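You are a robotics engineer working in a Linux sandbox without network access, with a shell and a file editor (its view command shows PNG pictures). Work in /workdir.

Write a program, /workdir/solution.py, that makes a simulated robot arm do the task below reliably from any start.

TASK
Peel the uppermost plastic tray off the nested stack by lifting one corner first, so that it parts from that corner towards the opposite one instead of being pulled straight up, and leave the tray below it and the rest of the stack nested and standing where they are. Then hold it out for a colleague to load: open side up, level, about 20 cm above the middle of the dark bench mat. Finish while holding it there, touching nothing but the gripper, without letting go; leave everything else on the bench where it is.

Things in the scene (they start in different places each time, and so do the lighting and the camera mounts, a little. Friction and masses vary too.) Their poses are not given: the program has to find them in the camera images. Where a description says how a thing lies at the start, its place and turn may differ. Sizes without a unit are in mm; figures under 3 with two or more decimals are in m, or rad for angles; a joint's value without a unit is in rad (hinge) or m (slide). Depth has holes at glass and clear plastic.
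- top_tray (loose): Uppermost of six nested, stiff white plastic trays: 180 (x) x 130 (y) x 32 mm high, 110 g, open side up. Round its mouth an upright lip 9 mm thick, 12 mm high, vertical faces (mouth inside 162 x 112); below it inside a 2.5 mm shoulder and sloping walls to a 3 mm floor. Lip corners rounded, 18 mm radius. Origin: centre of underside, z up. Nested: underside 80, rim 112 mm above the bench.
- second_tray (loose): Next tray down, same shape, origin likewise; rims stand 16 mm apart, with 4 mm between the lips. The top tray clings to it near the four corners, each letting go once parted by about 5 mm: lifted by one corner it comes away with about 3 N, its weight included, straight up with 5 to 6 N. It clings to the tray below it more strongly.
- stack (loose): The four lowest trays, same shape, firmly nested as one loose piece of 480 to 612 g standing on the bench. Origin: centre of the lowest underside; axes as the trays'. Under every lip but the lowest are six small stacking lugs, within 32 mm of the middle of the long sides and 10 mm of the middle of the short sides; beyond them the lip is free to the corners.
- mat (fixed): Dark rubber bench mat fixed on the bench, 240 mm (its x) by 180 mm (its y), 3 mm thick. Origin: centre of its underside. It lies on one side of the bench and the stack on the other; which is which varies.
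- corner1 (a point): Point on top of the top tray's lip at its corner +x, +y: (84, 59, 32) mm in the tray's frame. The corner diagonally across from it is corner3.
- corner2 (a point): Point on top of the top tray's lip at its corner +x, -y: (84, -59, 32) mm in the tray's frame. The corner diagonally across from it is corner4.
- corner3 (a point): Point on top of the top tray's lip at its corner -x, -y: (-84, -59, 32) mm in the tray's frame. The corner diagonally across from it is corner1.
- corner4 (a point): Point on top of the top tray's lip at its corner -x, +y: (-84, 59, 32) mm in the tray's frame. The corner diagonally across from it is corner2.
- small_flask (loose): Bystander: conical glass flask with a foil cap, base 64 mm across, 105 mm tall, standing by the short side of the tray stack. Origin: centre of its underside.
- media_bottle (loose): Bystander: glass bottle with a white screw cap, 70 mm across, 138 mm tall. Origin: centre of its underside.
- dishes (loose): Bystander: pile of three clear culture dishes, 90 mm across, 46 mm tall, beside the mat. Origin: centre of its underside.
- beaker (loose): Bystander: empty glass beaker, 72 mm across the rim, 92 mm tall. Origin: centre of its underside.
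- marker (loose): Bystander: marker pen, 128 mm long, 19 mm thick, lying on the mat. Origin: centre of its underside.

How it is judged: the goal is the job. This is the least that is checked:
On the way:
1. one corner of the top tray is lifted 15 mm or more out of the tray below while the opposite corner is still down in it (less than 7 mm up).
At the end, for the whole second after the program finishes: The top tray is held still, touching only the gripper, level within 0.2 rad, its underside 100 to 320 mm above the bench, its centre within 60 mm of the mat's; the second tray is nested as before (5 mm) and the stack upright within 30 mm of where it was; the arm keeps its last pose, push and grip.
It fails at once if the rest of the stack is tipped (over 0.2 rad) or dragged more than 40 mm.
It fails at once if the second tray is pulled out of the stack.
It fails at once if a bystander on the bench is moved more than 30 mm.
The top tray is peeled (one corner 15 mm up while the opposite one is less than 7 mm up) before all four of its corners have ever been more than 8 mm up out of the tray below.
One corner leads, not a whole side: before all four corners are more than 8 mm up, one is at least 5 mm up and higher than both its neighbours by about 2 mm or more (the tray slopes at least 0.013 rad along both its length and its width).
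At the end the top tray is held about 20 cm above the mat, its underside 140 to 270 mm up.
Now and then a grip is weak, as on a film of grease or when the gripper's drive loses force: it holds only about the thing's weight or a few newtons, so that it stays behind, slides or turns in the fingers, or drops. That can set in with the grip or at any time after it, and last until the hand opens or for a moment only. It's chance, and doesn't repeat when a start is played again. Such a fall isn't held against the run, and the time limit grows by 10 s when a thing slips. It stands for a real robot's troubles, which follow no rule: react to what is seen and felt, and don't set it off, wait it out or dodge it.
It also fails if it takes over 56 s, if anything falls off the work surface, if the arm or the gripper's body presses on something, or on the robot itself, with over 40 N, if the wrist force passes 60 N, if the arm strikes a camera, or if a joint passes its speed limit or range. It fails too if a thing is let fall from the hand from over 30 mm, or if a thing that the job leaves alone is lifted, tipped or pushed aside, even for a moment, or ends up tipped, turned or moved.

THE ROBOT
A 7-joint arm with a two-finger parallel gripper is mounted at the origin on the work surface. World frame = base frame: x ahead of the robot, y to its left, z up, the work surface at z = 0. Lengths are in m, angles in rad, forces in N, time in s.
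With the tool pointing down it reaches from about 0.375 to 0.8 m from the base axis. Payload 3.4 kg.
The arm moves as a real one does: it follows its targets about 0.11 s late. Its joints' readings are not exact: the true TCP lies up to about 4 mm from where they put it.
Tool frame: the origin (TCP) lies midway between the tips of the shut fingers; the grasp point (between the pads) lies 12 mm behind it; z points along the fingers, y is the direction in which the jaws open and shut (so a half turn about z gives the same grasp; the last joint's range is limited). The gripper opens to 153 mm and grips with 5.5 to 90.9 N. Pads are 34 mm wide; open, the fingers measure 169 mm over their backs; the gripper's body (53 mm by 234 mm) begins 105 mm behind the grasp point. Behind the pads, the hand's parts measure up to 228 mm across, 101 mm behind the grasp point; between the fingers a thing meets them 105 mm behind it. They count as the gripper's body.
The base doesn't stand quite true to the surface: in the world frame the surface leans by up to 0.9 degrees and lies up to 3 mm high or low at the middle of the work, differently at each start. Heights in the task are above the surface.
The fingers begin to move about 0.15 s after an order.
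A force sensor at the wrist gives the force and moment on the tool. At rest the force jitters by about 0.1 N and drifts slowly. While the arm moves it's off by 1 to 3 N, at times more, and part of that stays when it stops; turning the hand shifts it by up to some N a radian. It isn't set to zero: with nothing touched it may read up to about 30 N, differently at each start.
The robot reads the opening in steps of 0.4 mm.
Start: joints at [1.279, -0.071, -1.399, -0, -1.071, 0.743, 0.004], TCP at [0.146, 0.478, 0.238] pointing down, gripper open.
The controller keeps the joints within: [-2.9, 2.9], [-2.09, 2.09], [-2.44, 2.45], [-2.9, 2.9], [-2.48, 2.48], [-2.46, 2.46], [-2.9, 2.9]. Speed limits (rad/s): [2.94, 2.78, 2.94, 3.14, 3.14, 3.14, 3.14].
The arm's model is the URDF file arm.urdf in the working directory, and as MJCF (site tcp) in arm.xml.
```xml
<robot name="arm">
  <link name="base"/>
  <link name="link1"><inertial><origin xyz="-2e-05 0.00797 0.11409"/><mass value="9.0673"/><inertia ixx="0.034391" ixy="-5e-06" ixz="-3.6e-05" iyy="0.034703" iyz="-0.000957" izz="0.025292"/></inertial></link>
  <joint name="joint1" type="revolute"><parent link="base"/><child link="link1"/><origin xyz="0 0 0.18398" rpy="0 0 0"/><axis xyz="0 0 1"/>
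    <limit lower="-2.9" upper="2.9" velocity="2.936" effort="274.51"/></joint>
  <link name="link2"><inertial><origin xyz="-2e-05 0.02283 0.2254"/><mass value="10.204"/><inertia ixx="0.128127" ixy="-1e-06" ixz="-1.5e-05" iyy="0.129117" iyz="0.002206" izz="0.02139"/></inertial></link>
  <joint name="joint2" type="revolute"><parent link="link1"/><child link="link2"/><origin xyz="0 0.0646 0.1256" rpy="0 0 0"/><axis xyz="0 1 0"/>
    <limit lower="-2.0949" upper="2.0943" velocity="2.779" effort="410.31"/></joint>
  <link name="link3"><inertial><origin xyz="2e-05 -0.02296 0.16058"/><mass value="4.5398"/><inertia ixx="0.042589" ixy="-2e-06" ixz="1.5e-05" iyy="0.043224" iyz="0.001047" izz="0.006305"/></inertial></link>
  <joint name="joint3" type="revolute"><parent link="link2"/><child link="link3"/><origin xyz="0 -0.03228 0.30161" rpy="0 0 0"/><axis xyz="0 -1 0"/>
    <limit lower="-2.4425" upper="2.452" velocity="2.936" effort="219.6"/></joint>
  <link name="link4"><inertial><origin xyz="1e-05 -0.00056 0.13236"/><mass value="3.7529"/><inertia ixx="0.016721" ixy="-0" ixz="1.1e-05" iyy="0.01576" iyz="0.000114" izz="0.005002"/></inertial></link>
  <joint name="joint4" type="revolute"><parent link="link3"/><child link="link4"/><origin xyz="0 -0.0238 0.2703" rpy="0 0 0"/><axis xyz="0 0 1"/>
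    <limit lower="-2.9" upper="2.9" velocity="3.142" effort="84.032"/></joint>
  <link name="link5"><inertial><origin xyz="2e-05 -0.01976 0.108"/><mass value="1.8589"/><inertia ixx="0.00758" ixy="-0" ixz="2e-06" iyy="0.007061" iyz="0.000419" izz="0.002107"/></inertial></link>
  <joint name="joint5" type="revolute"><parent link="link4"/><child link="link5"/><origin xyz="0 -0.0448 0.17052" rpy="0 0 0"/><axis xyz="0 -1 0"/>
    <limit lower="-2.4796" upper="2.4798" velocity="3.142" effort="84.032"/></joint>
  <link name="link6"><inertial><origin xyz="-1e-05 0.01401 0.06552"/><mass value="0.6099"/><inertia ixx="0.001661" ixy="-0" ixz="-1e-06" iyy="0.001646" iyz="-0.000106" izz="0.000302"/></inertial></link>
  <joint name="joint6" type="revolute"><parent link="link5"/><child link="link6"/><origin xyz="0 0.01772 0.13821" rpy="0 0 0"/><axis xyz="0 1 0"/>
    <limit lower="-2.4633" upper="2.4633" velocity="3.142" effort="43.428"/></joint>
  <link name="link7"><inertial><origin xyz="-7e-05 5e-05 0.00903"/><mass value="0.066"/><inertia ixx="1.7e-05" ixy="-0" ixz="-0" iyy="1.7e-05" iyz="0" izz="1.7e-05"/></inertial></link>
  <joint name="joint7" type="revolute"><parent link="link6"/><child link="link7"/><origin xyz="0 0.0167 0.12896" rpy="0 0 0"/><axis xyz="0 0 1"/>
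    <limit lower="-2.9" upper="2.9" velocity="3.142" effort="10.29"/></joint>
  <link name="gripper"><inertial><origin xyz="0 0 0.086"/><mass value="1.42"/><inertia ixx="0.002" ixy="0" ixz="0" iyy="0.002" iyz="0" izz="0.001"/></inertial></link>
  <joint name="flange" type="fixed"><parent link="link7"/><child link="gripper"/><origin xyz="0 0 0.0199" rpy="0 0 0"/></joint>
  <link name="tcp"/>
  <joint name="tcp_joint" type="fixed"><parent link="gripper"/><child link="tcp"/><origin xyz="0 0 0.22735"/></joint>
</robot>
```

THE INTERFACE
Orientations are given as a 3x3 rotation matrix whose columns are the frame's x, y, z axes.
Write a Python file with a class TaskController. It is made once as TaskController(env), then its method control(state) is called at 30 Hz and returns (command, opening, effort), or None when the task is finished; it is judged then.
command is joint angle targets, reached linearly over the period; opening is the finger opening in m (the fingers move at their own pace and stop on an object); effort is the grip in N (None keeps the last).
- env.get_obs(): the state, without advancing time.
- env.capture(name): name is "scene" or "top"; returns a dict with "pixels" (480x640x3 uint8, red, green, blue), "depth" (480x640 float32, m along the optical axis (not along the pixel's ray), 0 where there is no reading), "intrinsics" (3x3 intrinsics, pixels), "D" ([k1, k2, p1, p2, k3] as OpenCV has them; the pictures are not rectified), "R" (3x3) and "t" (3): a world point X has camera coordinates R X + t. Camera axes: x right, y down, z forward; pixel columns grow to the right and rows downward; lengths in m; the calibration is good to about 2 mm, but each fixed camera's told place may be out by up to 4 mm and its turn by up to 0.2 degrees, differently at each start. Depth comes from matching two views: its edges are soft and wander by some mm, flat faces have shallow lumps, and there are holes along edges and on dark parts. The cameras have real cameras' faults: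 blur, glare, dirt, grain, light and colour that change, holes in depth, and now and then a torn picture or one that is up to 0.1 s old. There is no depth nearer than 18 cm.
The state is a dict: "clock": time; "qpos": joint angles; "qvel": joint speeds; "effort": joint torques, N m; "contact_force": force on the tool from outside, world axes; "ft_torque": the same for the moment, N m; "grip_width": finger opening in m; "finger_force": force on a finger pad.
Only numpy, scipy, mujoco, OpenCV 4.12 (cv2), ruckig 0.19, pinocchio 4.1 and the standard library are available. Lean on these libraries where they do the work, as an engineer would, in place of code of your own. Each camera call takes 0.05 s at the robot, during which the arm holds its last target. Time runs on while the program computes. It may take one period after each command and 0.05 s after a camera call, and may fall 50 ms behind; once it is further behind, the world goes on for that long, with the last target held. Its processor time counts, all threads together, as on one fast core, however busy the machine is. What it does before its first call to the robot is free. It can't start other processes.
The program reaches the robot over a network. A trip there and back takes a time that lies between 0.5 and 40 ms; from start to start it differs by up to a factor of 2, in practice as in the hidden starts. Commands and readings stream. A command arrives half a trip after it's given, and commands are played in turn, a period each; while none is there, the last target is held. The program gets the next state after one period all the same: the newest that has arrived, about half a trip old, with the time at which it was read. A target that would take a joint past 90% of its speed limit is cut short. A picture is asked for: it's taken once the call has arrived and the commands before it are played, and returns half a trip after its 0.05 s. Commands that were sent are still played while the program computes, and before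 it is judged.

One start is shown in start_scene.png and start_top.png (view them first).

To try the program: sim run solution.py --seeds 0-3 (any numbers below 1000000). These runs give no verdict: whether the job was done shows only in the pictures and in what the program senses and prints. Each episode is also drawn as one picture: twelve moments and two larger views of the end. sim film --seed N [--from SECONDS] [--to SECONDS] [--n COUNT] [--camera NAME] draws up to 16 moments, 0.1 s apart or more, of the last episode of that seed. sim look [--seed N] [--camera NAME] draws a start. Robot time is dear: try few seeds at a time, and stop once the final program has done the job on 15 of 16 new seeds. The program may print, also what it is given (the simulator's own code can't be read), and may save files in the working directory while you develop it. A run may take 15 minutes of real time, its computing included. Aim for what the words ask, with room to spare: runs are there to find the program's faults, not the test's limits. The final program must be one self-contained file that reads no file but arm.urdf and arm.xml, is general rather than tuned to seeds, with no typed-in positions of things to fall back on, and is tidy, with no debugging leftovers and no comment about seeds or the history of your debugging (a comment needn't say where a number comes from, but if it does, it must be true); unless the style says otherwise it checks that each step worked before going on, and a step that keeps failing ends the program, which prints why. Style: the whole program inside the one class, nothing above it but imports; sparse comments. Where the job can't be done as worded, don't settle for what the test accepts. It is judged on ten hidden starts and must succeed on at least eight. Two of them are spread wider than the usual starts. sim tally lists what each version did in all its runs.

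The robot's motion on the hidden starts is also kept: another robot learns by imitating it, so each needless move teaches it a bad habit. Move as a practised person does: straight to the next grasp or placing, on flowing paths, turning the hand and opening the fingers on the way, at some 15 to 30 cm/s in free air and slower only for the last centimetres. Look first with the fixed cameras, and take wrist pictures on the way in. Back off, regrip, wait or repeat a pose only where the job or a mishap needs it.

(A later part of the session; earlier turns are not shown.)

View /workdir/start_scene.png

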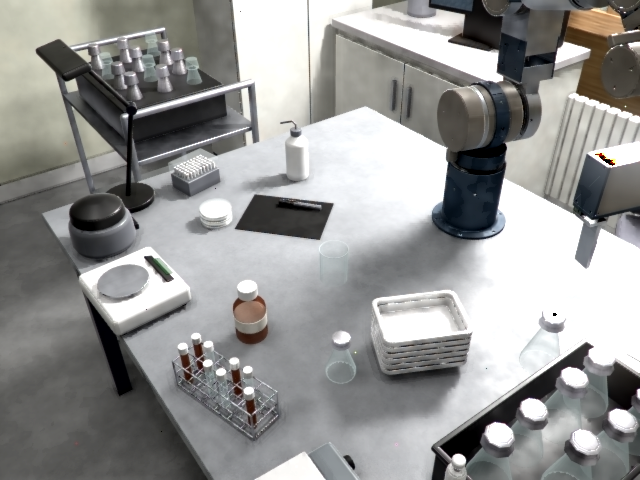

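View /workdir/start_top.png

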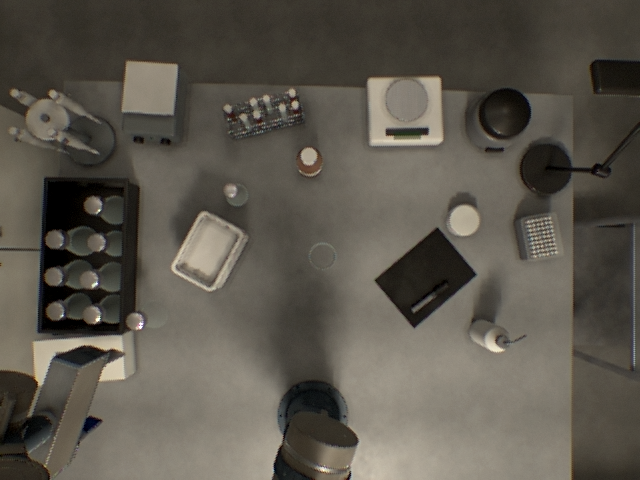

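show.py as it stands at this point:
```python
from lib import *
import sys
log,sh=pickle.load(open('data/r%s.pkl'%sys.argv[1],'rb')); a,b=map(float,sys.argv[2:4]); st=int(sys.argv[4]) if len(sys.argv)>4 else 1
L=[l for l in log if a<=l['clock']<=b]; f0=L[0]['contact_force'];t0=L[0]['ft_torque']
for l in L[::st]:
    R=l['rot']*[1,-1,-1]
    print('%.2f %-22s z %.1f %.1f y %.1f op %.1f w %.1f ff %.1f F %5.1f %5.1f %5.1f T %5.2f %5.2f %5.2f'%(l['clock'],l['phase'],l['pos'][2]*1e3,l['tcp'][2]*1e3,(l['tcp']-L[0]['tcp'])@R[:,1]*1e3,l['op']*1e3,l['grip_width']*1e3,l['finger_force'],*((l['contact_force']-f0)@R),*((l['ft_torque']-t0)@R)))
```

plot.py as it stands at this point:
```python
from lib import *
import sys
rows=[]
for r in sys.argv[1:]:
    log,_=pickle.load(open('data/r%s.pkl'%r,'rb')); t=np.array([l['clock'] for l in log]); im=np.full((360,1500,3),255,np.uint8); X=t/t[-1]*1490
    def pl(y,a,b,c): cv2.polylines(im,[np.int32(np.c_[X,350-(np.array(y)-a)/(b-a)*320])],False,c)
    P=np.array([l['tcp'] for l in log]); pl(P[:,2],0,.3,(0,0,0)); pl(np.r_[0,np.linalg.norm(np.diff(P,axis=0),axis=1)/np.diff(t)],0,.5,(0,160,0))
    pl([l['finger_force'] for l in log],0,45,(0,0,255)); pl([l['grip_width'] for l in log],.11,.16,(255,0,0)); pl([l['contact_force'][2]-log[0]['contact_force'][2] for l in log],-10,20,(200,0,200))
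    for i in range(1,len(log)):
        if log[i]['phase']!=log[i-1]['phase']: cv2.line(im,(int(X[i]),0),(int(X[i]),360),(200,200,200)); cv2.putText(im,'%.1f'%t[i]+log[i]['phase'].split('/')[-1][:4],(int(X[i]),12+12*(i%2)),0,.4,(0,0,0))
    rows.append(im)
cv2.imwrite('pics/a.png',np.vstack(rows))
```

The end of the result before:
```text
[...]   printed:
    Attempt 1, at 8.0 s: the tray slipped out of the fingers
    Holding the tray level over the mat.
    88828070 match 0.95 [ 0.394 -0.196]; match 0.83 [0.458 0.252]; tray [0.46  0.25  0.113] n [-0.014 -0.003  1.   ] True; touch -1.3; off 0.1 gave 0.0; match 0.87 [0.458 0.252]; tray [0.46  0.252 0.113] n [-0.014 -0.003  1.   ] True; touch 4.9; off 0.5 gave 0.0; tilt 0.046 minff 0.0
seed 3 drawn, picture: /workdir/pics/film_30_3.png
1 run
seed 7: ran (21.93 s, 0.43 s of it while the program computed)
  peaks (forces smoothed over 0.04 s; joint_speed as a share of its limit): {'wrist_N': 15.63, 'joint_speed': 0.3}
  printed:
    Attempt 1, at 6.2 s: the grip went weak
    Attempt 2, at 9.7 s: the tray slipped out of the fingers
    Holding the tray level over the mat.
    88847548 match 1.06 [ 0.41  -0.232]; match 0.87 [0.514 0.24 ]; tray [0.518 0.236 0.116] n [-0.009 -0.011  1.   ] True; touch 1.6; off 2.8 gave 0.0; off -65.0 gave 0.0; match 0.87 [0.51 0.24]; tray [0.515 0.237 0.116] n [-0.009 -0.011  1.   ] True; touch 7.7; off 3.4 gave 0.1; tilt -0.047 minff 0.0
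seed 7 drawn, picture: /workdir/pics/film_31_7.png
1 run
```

```bash
cd /workdir; python show.py 88785605 3.2 4.9 2; echo; python show.py 88847548 5.6 10.0 2; echo; python show.py 88810669 6.0 9.2 2; python plot.py 88796720 88810669 88828070 88847548; sim tally | tail -7
```

View /workdir/pics/a.png

```bash
cd /workdir; sim film --seed 5 --from 5.4 --to 9.0 --n 4 --camera scene
```

```text
3.22 straddle/feel_rim      z 121.3 124.8 y 0.0 op 120.0 w 120.0 ff 0.0 F   0.0   0.0   0.0 T  0.00  0.00  0.00
3.28 straddle/feel_rim      z 120.3 124.1 y -0.1 op 120.0 w 120.0 ff 0.0 F   0.4   0.1  -0.3 T  0.01 -0.01 -0.01
3.35 straddle/feel_rim      z 119.4 122.9 y 0.0 op 120.0 w 120.0 ff 0.0 F   0.4  -0.5  -0.7 T  0.00  0.00 -0.01
3.42 straddle/feel_rim      z 118.5 121.5 y 0.2 op 120.0 w 120.0 ff 0.0 F   0.7   0.2  -1.6 T  0.02 -0.01 -0.01
3.48 straddle/feel_rim      z 117.5 120.1 y 0.4 op 120.0 w 120.0 ff 0.0 F   0.8  -0.7  -0.5 T  0.02  0.00 -0.00
3.55 straddle/feel_rim      z 116.6 118.9 y 0.5 op 120.0 w 120.0 ff 0.0 F   0.2  -0.2  -0.5 T  0.00  0.01  0.01
3.62 straddle/feel_rim      z 115.7 117.8 y 0.5 op 120.0 w 120.0 ff 0.0 F   0.1  -0.1  -0.6 T  0.01  0.00 -0.00
3.68 straddle/feel_rim      z 114.7 116.9 y 0.5 op 120.0 w 120.0 ff 0.0 F   0.1  -0.0  -0.7 T  0.00 -0.00 -0.00
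3.75 straddle/feel_rim      z 113.8 116.0 y 0.5 op 120.0 w 120.0 ff 0.0 F   0.7  -0.7  -0.2 T  0.01 -0.01 -0.00
3.82 straddle/feel_rim      z 112.9 115.1 y 0.6 op 120.0 w 120.0 ff 0.0 F   0.5  -0.2  -0.2 T -0.00 -0.00 -0.01
3.88 straddle/feel_rim      z 111.9 114.1 y 0.7 op 120.0 w 120.0 ff 0.0 F   0.4   0.0  -0.9 T  0.00 -0.00 -0.02
3.95 straddle/feel_rim      z 111.0 113.2 y 0.7 op 120.0 w 120.0 ff 0.0 F   0.9  -0.0  -0.5 T  0.01  0.00  0.01
4.02 straddle/feel_rim      z 110.1 112.2 y 0.8 op 120.0 w 120.0 ff 0.0 F   0.3   0.1  -0.9 T -0.00 -0.00  0.00
4.08 straddle/feel_rim      z 109.1 111.3 y 0.8 op 120.0 w 120.0 ff 0.0 F   0.4   0.0  -1.0 T  0.01 -0.02 -0.00
4.15 straddle/feel_rim      z 108.2 110.3 y 0.8 op 120.0 w 120.0 ff 0.0 F  -0.0  -0.2  -1.0 T  0.01 -0.01  0.00
4.22 straddle/feel_rim      z 107.3 109.4 y 0.9 op 120.0 w 120.0 ff 0.0 F   0.6  -0.5  -1.0 T  0.01 -0.01 -0.02
4.28 straddle/feel_rim      z 106.3 108.5 y 0.9 op 120.0 w 120.0 ff 0.0 F   0.4   0.2  -0.6 T  0.00 -0.01  0.01
4.35 straddle/feel_rim      z 105.4 107.5 y 0.8 op 120.0 w 120.0 ff 0.0 F   0.2  -0.1  -0.7 T  0.01 -0.00  0.00
4.42 straddle/feel_rim      z 104.5 106.6 y 0.9 op 120.0 w 120.0 ff 0.0 F   0.1   0.5  -0.1 T  0.01 -0.01 -0.01
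4.48 straddle/feel_rim      z 103.5 105.7 y 0.9 op 120.0 w 120.0 ff 0.0 F   0.2   0.5  -0.6 T  0.00 -0.00 -0.01
4.55 straddle/feel_rim      z 102.6 104.7 y 0.9 op 120.0 w 120.0 ff 0.0 F   0.2   0.3  -0.3 T  0.01  0.00 -0.01
4.62 straddle/feel_rim      z 101.7 103.8 y 0.9 op 120.0 w 120.0 ff 0.0 F   0.4  -0.1  -0.7 T  0.01 -0.01  0.02
4.68 brake                  z 101.2 102.9 y 0.9 op 120.0 w 120.0 ff 0.0 F   0.5  -0.3  -0.8 T  0.00 -0.01 -0.00
4.75 clear_view/travel      z 101.3 101.9 y 0.9 op 153.0 w 120.0 ff 0.0 F   0.6  -0.1  -1.0 T  0.00 -0.02  0.00
4.82 clear_view/travel      z 102.3 101.2 y 1.0 op 153.0 w 120.0 ff 0.0 F   0.3   0.2  -0.7 T  0.00 -0.02 -0.01
4.88 clear_view/travel      z 105.0 101.0 y 1.0 op 153.0 w 120.0 ff 0.0 F   0.1  -0.2  -0.7 T -0.00 -0.01  0.00

5.61 close                  z 105.5 105.3 y 0.0 op 130.0 w 136.8 ff 0.0 F   0.0   0.0   0.0 T  0.00  0.00  0.00
5.67 close                  z 105.5 105.3 y 0.2 op 128.0 w 134.8 ff 0.3 F   0.1   1.1  -0.5 T  0.17  0.02 -0.01
5.74 close                  z 105.5 105.4 y 0.6 op 126.0 w 132.5 ff 0.9 F  -0.1   2.0  -0.7 T  0.42  0.02 -0.03
5.81 close                  z 105.5 105.5 y 0.8 op 125.0 w 130.5 ff 1.0 F  -0.1   2.3  -0.7 T  0.49  0.05 -0.02
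5.88 peel                   z 105.6 105.4 y 0.8 op 125.0 w 129.8 ff 40.0 F  -0.2   0.6  -0.7 T  0.00 -0.00 -0.02
5.94 peel                   z 105.7 105.4 y 0.8 op 125.0 w 129.8 ff 40.0 F  -0.1   0.6  -1.0 T -0.00  0.00 -0.02
6.01 peel                   z 106.1 105.5 y 0.8 op 125.0 w 129.8 ff 40.0 F  -0.2   2.3  -0.3 T  0.34  0.04 -0.18
6.08 peel                   z 106.8 105.7 y 0.9 op 125.0 w 130.1 ff 5.1 F   0.2   0.1  -0.3 T  0.04 -0.04 -0.07
6.14 peel                   z 107.9 106.3 y 1.1 op 125.0 w 130.1 ff 3.8 F  -0.2  -0.7  -0.2 T -0.07 -0.02 -0.08
6.21 peel                   z 109.2 107.0 y 1.2 op 125.0 w 130.1 ff 3.7 F  -0.6   0.0  -0.3 T -0.03 -0.00 -0.08
6.28 reseat/sink            z 109.2 107.9 y 1.1 op 125.0 w 130.1 ff 3.7 F  -0.8   0.3   0.4 T  0.03 -0.01 -0.06
6.34 reseat/sink            z 108.9 109.0 y 0.9 op 125.0 w 130.1 ff 3.7 F  -0.6   1.8   0.5 T  0.41  0.00 -0.01
6.41 reseat/sink            z 108.3 109.7 y 0.6 op 125.0 w 130.1 ff 3.7 F   0.5   1.5   0.2 T  0.39 -0.03 -0.02
6.47 reseat/sink            z 107.5 109.6 y 0.5 op 125.0 w 130.1 ff 3.7 F   0.1   0.6   1.2 T  0.14 -0.06 -0.02
6.54 reseat/sink            z 106.8 109.1 y 0.4 op 125.0 w 130.1 ff 3.7 F   0.1   1.7   0.4 T  0.34 -0.05 -0.02
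6.61 reseat/sink            z 106.1 108.2 y 0.4 op 125.0 w 130.1 ff 3.7 F   0.8   2.2   1.5 T  0.38 -0.07 -0.04
6.67 reseat/sink            z 105.6 107.2 y 0.4 op 125.0 w 130.1 ff 3.7 F   0.5   1.6   0.8 T  0.33 -0.03 -0.07
6.74 reseat/sink            z 105.5 106.2 y 0.4 op 125.0 w 130.1 ff 3.7 F   0.4   0.2   0.4 T  0.24 -0.01 -0.08
6.81 reseat/open            z 105.5 105.4 y 0.3 op 142.0 w 130.1 ff 3.7 F   0.3   0.6   0.5 T  0.21 -0.01 -0.07
6.88 reseat/open            z 105.5 105.1 y 0.3 op 142.0 w 130.1 ff 3.7 F   0.2   1.4   0.4 T  0.30 -0.01 -0.08
6.94 reseat/open            z 105.5 105.1 y 0.3 op 142.0 w 130.1 ff 0.0 F   0.3   0.5   0.4 T  0.08 -0.00 -0.00
7.01 close                  z 105.5 105.1 y -0.1 op 140.0 w 137.6 ff 0.0 F   0.1   0.0  -0.1 T  0.01  0.01 -0.02
7.08 close                  z 105.5 105.3 y -0.1 op 138.0 w 141.1 ff 0.0 F   0.1   0.2   0.3 T  0.01  0.00  0.00
7.14 close                  z 105.5 105.4 y -0.1 op 136.0 w 141.5 ff 0.0 F   0.2   0.1   0.3 T  0.03 -0.01 -0.02
7.21 close                  z 105.5 105.5 y -0.1 op 134.0 w 140.3 ff 0.0 F   0.2  -0.0   0.1 T  0.01 -0.01 -0.00
7.28 close                  z 105.5 105.5 y -0.1 op 132.0 w 138.8 ff 0.0 F   0.1   0.4   0.4 T  0.02 -0.01  0.00
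7.34 close                  z 105.5 105.5 y -0.1 op 130.0 w 136.8 ff 0.0 F   0.0   0.1   0.3 T  0.02 -0.01 -0.01
7.41 close                  z 105.5 105.5 y -0.1 op 128.0 w 134.8 ff 0.0 F   0.0   0.1   0.4 T  0.02 -0.01 -0.00
7.47 close                  z 105.5 105.5 y -0.0 op 126.0 w 132.5 ff 0.0 F  -0.1   0.3   0.1 T  0.02  0.00  0.01
7.54 close                  z 105.5 105.5 y -0.0 op 125.0 w 130.5 ff 0.1 F  -0.1   1.1   0.4 T  0.14  0.01  0.00
7.61 peel                   z 105.6 105.5 y 0.1 op 125.0 w 129.8 ff 40.0 F  -0.2   0.3   0.3 T -0.02  0.02  0.01
7.67 peel                   z 105.7 105.6 y 0.2 op 125.0 w 129.8 ff 40.0 F   0.1   0.8   0.4 T -0.01  0.02  0.01
7.74 peel                   z 106.1 105.6 y 0.2 op 125.0 w 129.8 ff 40.0 F  -1.9   0.8  -0.9 T  0.09  0.43 -0.02
7.81 peel                   z 106.8 105.6 y 0.2 op 125.0 w 129.8 ff 40.0 F  -1.1   0.5  -1.6 T  0.00  0.22 -0.05
7.88 peel                   z 107.9 105.8 y 0.4 op 125.0 w 129.8 ff 40.0 F   0.1   0.5  -1.6 T -0.02 -0.11 -0.04
7.94 peel                   z 109.2 106.4 y 0.5 op 125.0 w 129.8 ff 40.0 F   0.7   0.4  -2.8 T -0.00 -0.24 -0.00
8.01 peel                   z 110.6 107.3 y 0.4 op 125.0 w 129.8 ff 40.0 F   0.9  -0.4  -2.5 T  0.02 -0.21  0.01
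8.07 peel                   z 112.0 108.7 y 0.5 op 125.0 w 129.8 ff 40.0 F  -0.4   0.1  -1.9 T  0.06 -0.08 -0.02
8.14 peel                   z 113.4 110.3 y 0.4 op 125.0 w 129.8 ff 40.0 F  -0.5  -0.1  -1.9 T -0.00 -0.00  0.01
8.21 peel                   z 114.8 112.0 y 0.5 op 125.0 w 129.8 ff 40.0 F  -0.1   0.2  -2.0 T  0.03 -0.03 -0.00
8.28 peel                   z 116.2 113.6 y 0.8 op 125.0 w 129.8 ff 40.0 F   0.7   0.6  -1.5 T  0.10 -0.11  0.02
8.34 peel                   z 117.6 115.0 y 0.7 op 125.0 w 129.8 ff 40.0 F   0.8   0.7  -1.8 T  0.04 -0.14  0.02
8.41 peel                   z 118.9 116.3 y 0.8 op 125.0 w 129.8 ff 40.0 F  -0.6  -0.1  -1.3 T  0.01 -0.15  0.01
8.47 peel                   z 120.2 117.6 y 0.9 op 125.0 w 129.8 ff 40.0 F  -0.2   0.1  -1.3 T -0.01 -0.17  0.02
8.54 peel                   z 121.3 118.8 y 0.8 op 125.0 w 129.8 ff 40.0 F  -0.2  -0.2  -1.1 T -0.01 -0.20  0.01
8.61 peel                   z 122.0 120.0 y 0.9 op 125.0 w 129.8 ff 40.0 F   0.4   0.2  -0.7 T  0.00 -0.20  0.02
8.68 peel                   z 122.4 121.1 y 0.9 op 125.0 w 129.8 ff 40.0 F   0.4   0.4  -1.0 T  0.01 -0.20  0.01
8.74 peel                   z 122.5 121.9 y 0.8 op 125.0 w 129.8 ff 40.0 F   0.6   0.5  -1.4 T  0.01 -0.21  0.02
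8.81 peel                   z 122.5 122.3 y 0.8 op 125.0 w 129.8 ff 40.0 F   0.5   0.3  -0.9 T -0.02 -0.24  0.02
8.88 present/travel         z 122.7 122.5 y 0.8 op 125.0 w 129.8 ff 40.0 F   0.7   0.2  -0.7 T -0.11 -0.27 -0.02
8.94 present/travel         z 123.7 122.5 y 0.9 op 125.0 w 129.8 ff 40.0 F   0.3  -0.2  -0.8 T -0.12 -0.23 -0.01
9.01 present/travel         z 126.3 122.5 y 0.8 op 125.0 w 129.8 ff 40.0 F   0.3   0.4  -1.2 T -0.07 -0.24  0.00
9.07 present/travel         z 131.3 122.9 y 0.9 op 125.0 w 129.8 ff 40.0 F   0.1   0.5  -1.7 T -0.07 -0.24 -0.01
9.14 present/travel         z 138.9 124.6 y 0.5 op 125.0 w 129.8 ff 40.0 F   1.3   1.0  -2.0 T -0.12 -0.25 -0.02
9.21 present/travel         z 149.0 128.8 y 0.1 op 125.0 w 129.8 ff 40.0 F   1.2  -0.2  -3.5 T -0.18 -0.26 -0.02
9.28 present/travel         z 161.0 136.1 y 0.9 op 125.0 w 129.8 ff 40.0 F   1.0  -0.6  -3.8 T -0.18 -0.25 -0.02
9.34 present/travel         z 174.0 146.4 y 2.5 op 125.0 w 129.8 ff 40.0 F   1.5   0.3  -2.2 T -0.16 -0.24 -0.01
9.41 present/travel         z 187.1 159.0 y 4.5 op 125.0 w 129.8 ff 40.0 F  -0.4  -0.8  -1.6 T -0.13 -0.24 -0.02
9.47 present/travel         z 199.7 172.9 y 6.7 op 125.0 w 132.1 ff 0.0 F   0.7  -1.2  -1.3 T -0.10 -0.16 -0.02
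9.54 present/travel         z 210.7 187.0 y 8.6 op 125.0 w 133.7 ff 0.0 F  -0.9   1.3  -0.4 T -0.10 -0.13 -0.03
9.61 present/travel         z 219.5 200.3 y 9.9 op 125.0 w 133.7 ff 0.0 F  -3.1  -0.5   1.0 T -0.11 -0.09 -0.02
9.68 present/travel         z 225.6 212.0 y 10.5 op 125.0 w 127.8 ff 0.0 F  -2.4   0.7   1.2 T -0.09 -0.08 -0.02
9.74 brake                  z 230.0 221.1 y 10.2 op 125.0 w 125.8 ff 0.0 F  -0.4   0.4   0.7 T -0.08 -0.08 -0.03
9.81 brake                  z 232.7 227.1 y 8.6 op 125.0 w 125.0 ff 0.0 F   1.1  -0.3   0.3 T -0.09 -0.18 -0.02
9.88 brake                  z 233.9 230.7 y 6.3 op 125.0 w 125.0 ff 0.0 F   1.0   1.3   1.0 T -0.12 -0.26 -0.03
9.94 clear_view/travel      z 233.9 232.4 y 4.4 op 153.0 w 125.0 ff 0.0 F   2.8  -0.1   1.6 T -0.13 -0.32 -0.02

6.02 peel                   z 108.2 105.7 y 0.0 op 125.0 w 129.8 ff 40.0 F   0.0   0.0   0.0 T  0.00  0.00  0.00
6.08 peel                   z 109.6 106.6 y -0.1 op 125.0 w 129.8 ff 40.0 F  -1.0   0.4  -0.0 T  0.02  0.16  0.00
6.15 peel                   z 111.0 107.8 y 0.0 op 125.0 w 129.8 ff 40.0 F  -0.8  -0.9   0.3 T -0.18  0.24  0.06
6.22 peel                   z 112.4 109.3 y 0.1 op 125.0 w 129.8 ff 40.0 F  -0.1  -0.4   1.2 T -0.05  0.24 -0.01
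6.28 peel                   z 113.8 110.9 y 0.3 op 125.0 w 129.8 ff 40.0 F  -0.0  -2.1   1.3 T -0.42  0.18 -0.13
6.35 peel                   z 115.2 112.4 y 0.3 op 125.0 w 129.8 ff 40.0 F  -0.6  -0.6   1.1 T -0.29  0.15 -0.11
6.42 peel                   z 116.6 113.9 y 0.3 op 125.0 w 129.8 ff 40.0 F  -0.6  -0.6   1.4 T -0.13  0.06 -0.09
6.48 peel                   z 118.0 115.2 y 0.2 op 125.0 w 129.8 ff 40.0 F  -0.5   0.3   1.6 T -0.04  0.05 -0.10
6.55 peel                   z 119.3 116.5 y 0.2 op 125.0 w 129.8 ff 40.0 F  -0.1   0.2   1.6 T  0.02  0.02 -0.08
6.62 peel                   z 120.3 117.8 y 0.1 op 125.0 w 129.8 ff 40.0 F  -0.6  -0.3   1.2 T  0.05 -0.01 -0.11
6.68 peel                   z 121.1 119.0 y 0.1 op 125.0 w 129.8 ff 40.0 F  -0.5  -0.3   2.1 T  0.09 -0.01 -0.10
6.75 peel                   z 121.4 120.1 y 0.2 op 125.0 w 129.8 ff 40.0 F   0.1   1.2   2.4 T  0.08 -0.02 -0.12
6.82 peel                   z 121.6 120.9 y 0.2 op 125.0 w 132.9 ff 0.0 F  -0.1   0.2   3.2 T  0.12 -0.02 -0.12
6.88 peel                   z 121.6 121.5 y 0.2 op 125.0 w 133.7 ff 0.0 F  -0.3   0.0   2.7 T  0.12 -0.03 -0.12
6.95 present/travel         z 121.7 121.8 y 0.1 op 125.0 w 134.1 ff 0.0 F  -0.4  -0.0   2.7 T  0.11 -0.04 -0.11
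7.02 present/travel         z 122.7 121.9 y -0.1 op 125.0 w 128.2 ff 0.4 F  -0.4   1.1   2.9 T  0.32 -0.03 -0.11
7.08 straddle/line          z 122.7 121.8 y -0.0 op 125.0 w 125.8 ff 0.7 F  -0.1   1.5   2.5 T  0.44 -0.01 -0.10
7.15 straddle/line          z 122.8 122.0 y -0.0 op 125.0 w 125.0 ff 0.9 F   0.3   1.7   3.1 T  0.55 -0.07 -0.12
7.22 straddle/line          z 123.1 122.4 y -0.0 op 125.0 w 125.0 ff 0.8 F   0.4   2.0   3.1 T  0.49 -0.13 -0.13
7.28 straddle/line          z 123.7 122.7 y 0.2 op 125.0 w 125.0 ff 0.6 F  -0.2   1.8   3.0 T  0.38  0.06 -0.10
7.35 straddle/line          z 124.5 122.7 y 0.8 op 125.0 w 125.0 ff 0.0 F   0.2   0.3   3.3 T  0.12 -0.05 -0.11
7.42 straddle/line          z 125.4 122.9 y 1.5 op 125.0 w 125.0 ff 0.0 F   1.0   0.9   3.4 T  0.10 -0.04 -0.10
7.48 straddle/line          z 126.3 123.8 y 1.7 op 125.0 w 125.0 ff 0.0 F  -0.5   0.6   3.1 T  0.08  0.01 -0.08
7.55 straddle/line          z 127.0 125.1 y 1.3 op 125.0 w 125.0 ff 0.0 F   1.2   0.1   3.6 T  0.02  0.07 -0.05
7.62 straddle/line          z 127.4 126.4 y 0.6 op 125.0 w 125.0 ff 0.0 F   0.2   1.1   2.6 T -0.03  0.11 -0.02
7.68 straddle/line          z 127.6 127.4 y -0.3 op 125.0 w 125.0 ff 0.0 F   0.2  -0.5   2.8 T -0.06  0.18 -0.01
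7.75 straddle/line          z 127.6 127.9 y -1.0 op 125.0 w 125.0 ff 0.0 F  -1.1  -0.8   2.7 T -0.08  0.22  0.01
7.82 straddle/feel_rim      z 126.7 127.9 y -1.1 op 120.0 w 125.0 ff 0.0 F  -0.7  -0.5   2.6 T -0.12  0.24  0.01
7.88 straddle/feel_rim      z 125.7 127.4 y -0.4 op 120.0 w 125.0 ff 0.0 F  -1.3   0.6   3.5 T -0.07  0.22  0.00
7.95 straddle/feel_rim      z 124.8 126.4 y 0.2 op 120.0 w 125.0 ff 0.0 F  -0.7  -0.1   2.7 T -0.08  0.18  0.02
8.02 straddle/feel_rim      z 123.9 125.4 y 0.7 op 120.0 w 121.5 ff 0.0 F  -1.0  -0.5   2.7 T -0.06  0.20  0.03
8.08 straddle/feel_rim      z 122.9 124.6 y 0.9 op 120.0 w 120.3 ff 0.0 F  -0.4   0.4   2.7 T -0.06  0.20  0.03
8.15 straddle/feel_rim      z 122.0 124.2 y 0.8 op 120.0 w 120.0 ff 0.0 F  -0.4   0.3   3.0 T -0.07  0.21  0.04
8.22 straddle/feel_rim      z 121.1 123.8 y 0.6 op 120.0 w 120.0 ff 0.0 F  -0.3   0.0   2.6 T -0.07  0.21  0.03
8.28 straddle/feel_rim      z 120.1 123.1 y 0.5 op 120.0 w 120.0 ff 0.0 F  -0.4  -0.2   2.9 T -0.07  0.19  0.03
8.35 straddle/open          z 123.7 122.4 y 0.3 op 153.0 w 120.0 ff 7.7 F   2.5  -2.5  18.0 T -1.64 -0.55  0.21
8.42 straddle/open          z 123.7 122.4 y 0.1 op 153.0 w 120.0 ff 4.9 F   2.6  -0.9  12.3 T -0.85 -0.51  0.20
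8.48 straddle/open          z 123.7 122.9 y 0.3 op 153.0 w 120.0 ff 1.2 F   0.2   1.3   5.5 T  0.10  0.06  0.07
8.55 straddle/open          z 123.7 123.2 y 0.4 op 153.0 w 127.4 ff 0.0 F  -0.9  -0.3   3.1 T -0.08  0.22  0.04
8.62 straddle/sink          z 123.5 123.3 y 0.5 op 153.0 w 140.3 ff 0.0 F  -0.8  -0.6   2.8 T -0.08  0.20  0.02
8.68 straddle/sink          z 122.6 123.3 y 0.6 op 153.0 w 149.7 ff 0.0 F  -0.8   0.1   2.7 T -0.08  0.21  0.03
8.75 straddle/sink          z 121.2 123.3 y 0.6 op 153.0 w 152.1 ff 0.0 F  -0.8   0.1   3.0 T -0.06  0.20  0.04
8.82 straddle/sink          z 119.7 123.2 y 0.6 op 153.0 w 152.9 ff 0.0 F  -0.7  -0.1   3.5 T -0.06  0.22  0.03
8.88 straddle/sink          z 118.3 122.4 y 0.6 op 153.0 w 152.9 ff 0.0 F  -0.5  -0.2   3.8 T -0.05  0.20  0.01
8.95 straddle/sink          z 116.8 120.9 y 0.7 op 153.0 w 152.9 ff 0.0 F  -0.6  -0.5   3.5 T -0.08  0.21  0.04
9.02 straddle/sink          z 115.3 119.0 y 0.7 op 153.0 w 152.9 ff 0.0 F  -0.1  -0.3   3.1 T -0.08  0.19  0.03
9.08 straddle/sink          z 113.9 117.1 y 0.8 op 153.0 w 152.9 ff 0.0 F   0.1  -0.2   3.5 T -0.07  0.21  0.03
9.15 straddle/sink          z 112.4 115.5 y 0.8 op 153.0 w 152.9 ff 0.0 F  -0.5  -0.1   3.6 T -0.06  0.21  0.05
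version 4, dev.py: 10 runs, on seeds 8-17; peak wrist force 20 N, highest fall 0 mm, largest shift of a thing to be left alone 5 mm
version 5, fault.py: 1 runs, on seeds 13; peak wrist force 20 N, highest fall 0 mm, largest shift of a thing to be left alone 13 mm
version 6, fault.py: 1 runs, on seeds 12; peak wrist force 19 N, highest fall 0 mm, largest shift of a thing to be left alone 1 mm
version 7, fault.py: 1 runs, on seeds 5; peak wrist force 17 N, highest fall 3 mm, largest shift of a thing to be left alone 2 mm
version 8, fault.py: 1 runs, on seeds 3; peak wrist force 14 N, highest fall 40 mm, largest shift of a thing to be left alone 1 mm
version 9, fault.py: 1 runs, on seeds 7; peak wrist force 16 N, highest fall 32 mm, largest shift of a thing to be left alone 4 mm
The program as it stands hasn't run.
```

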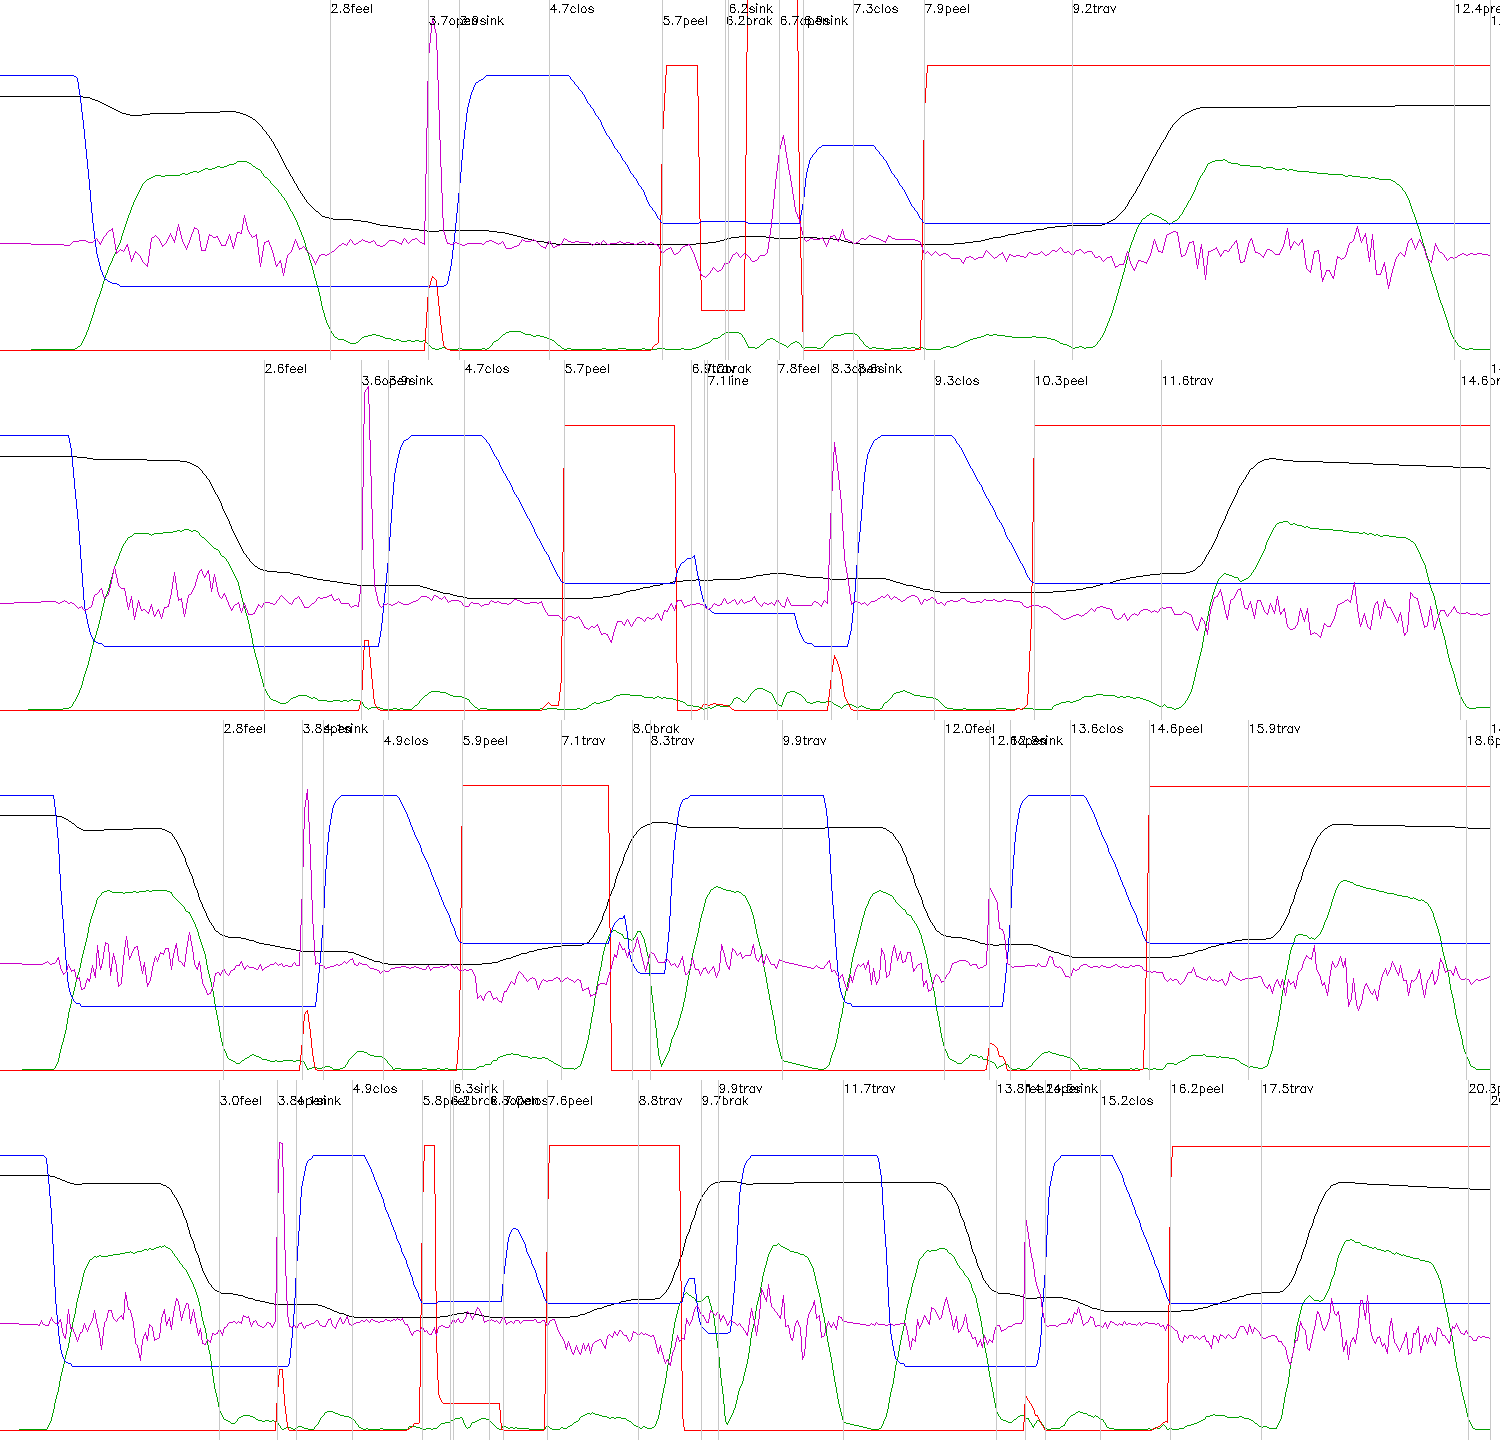

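```text
picture: /workdir/pics/part_0_5.png
```

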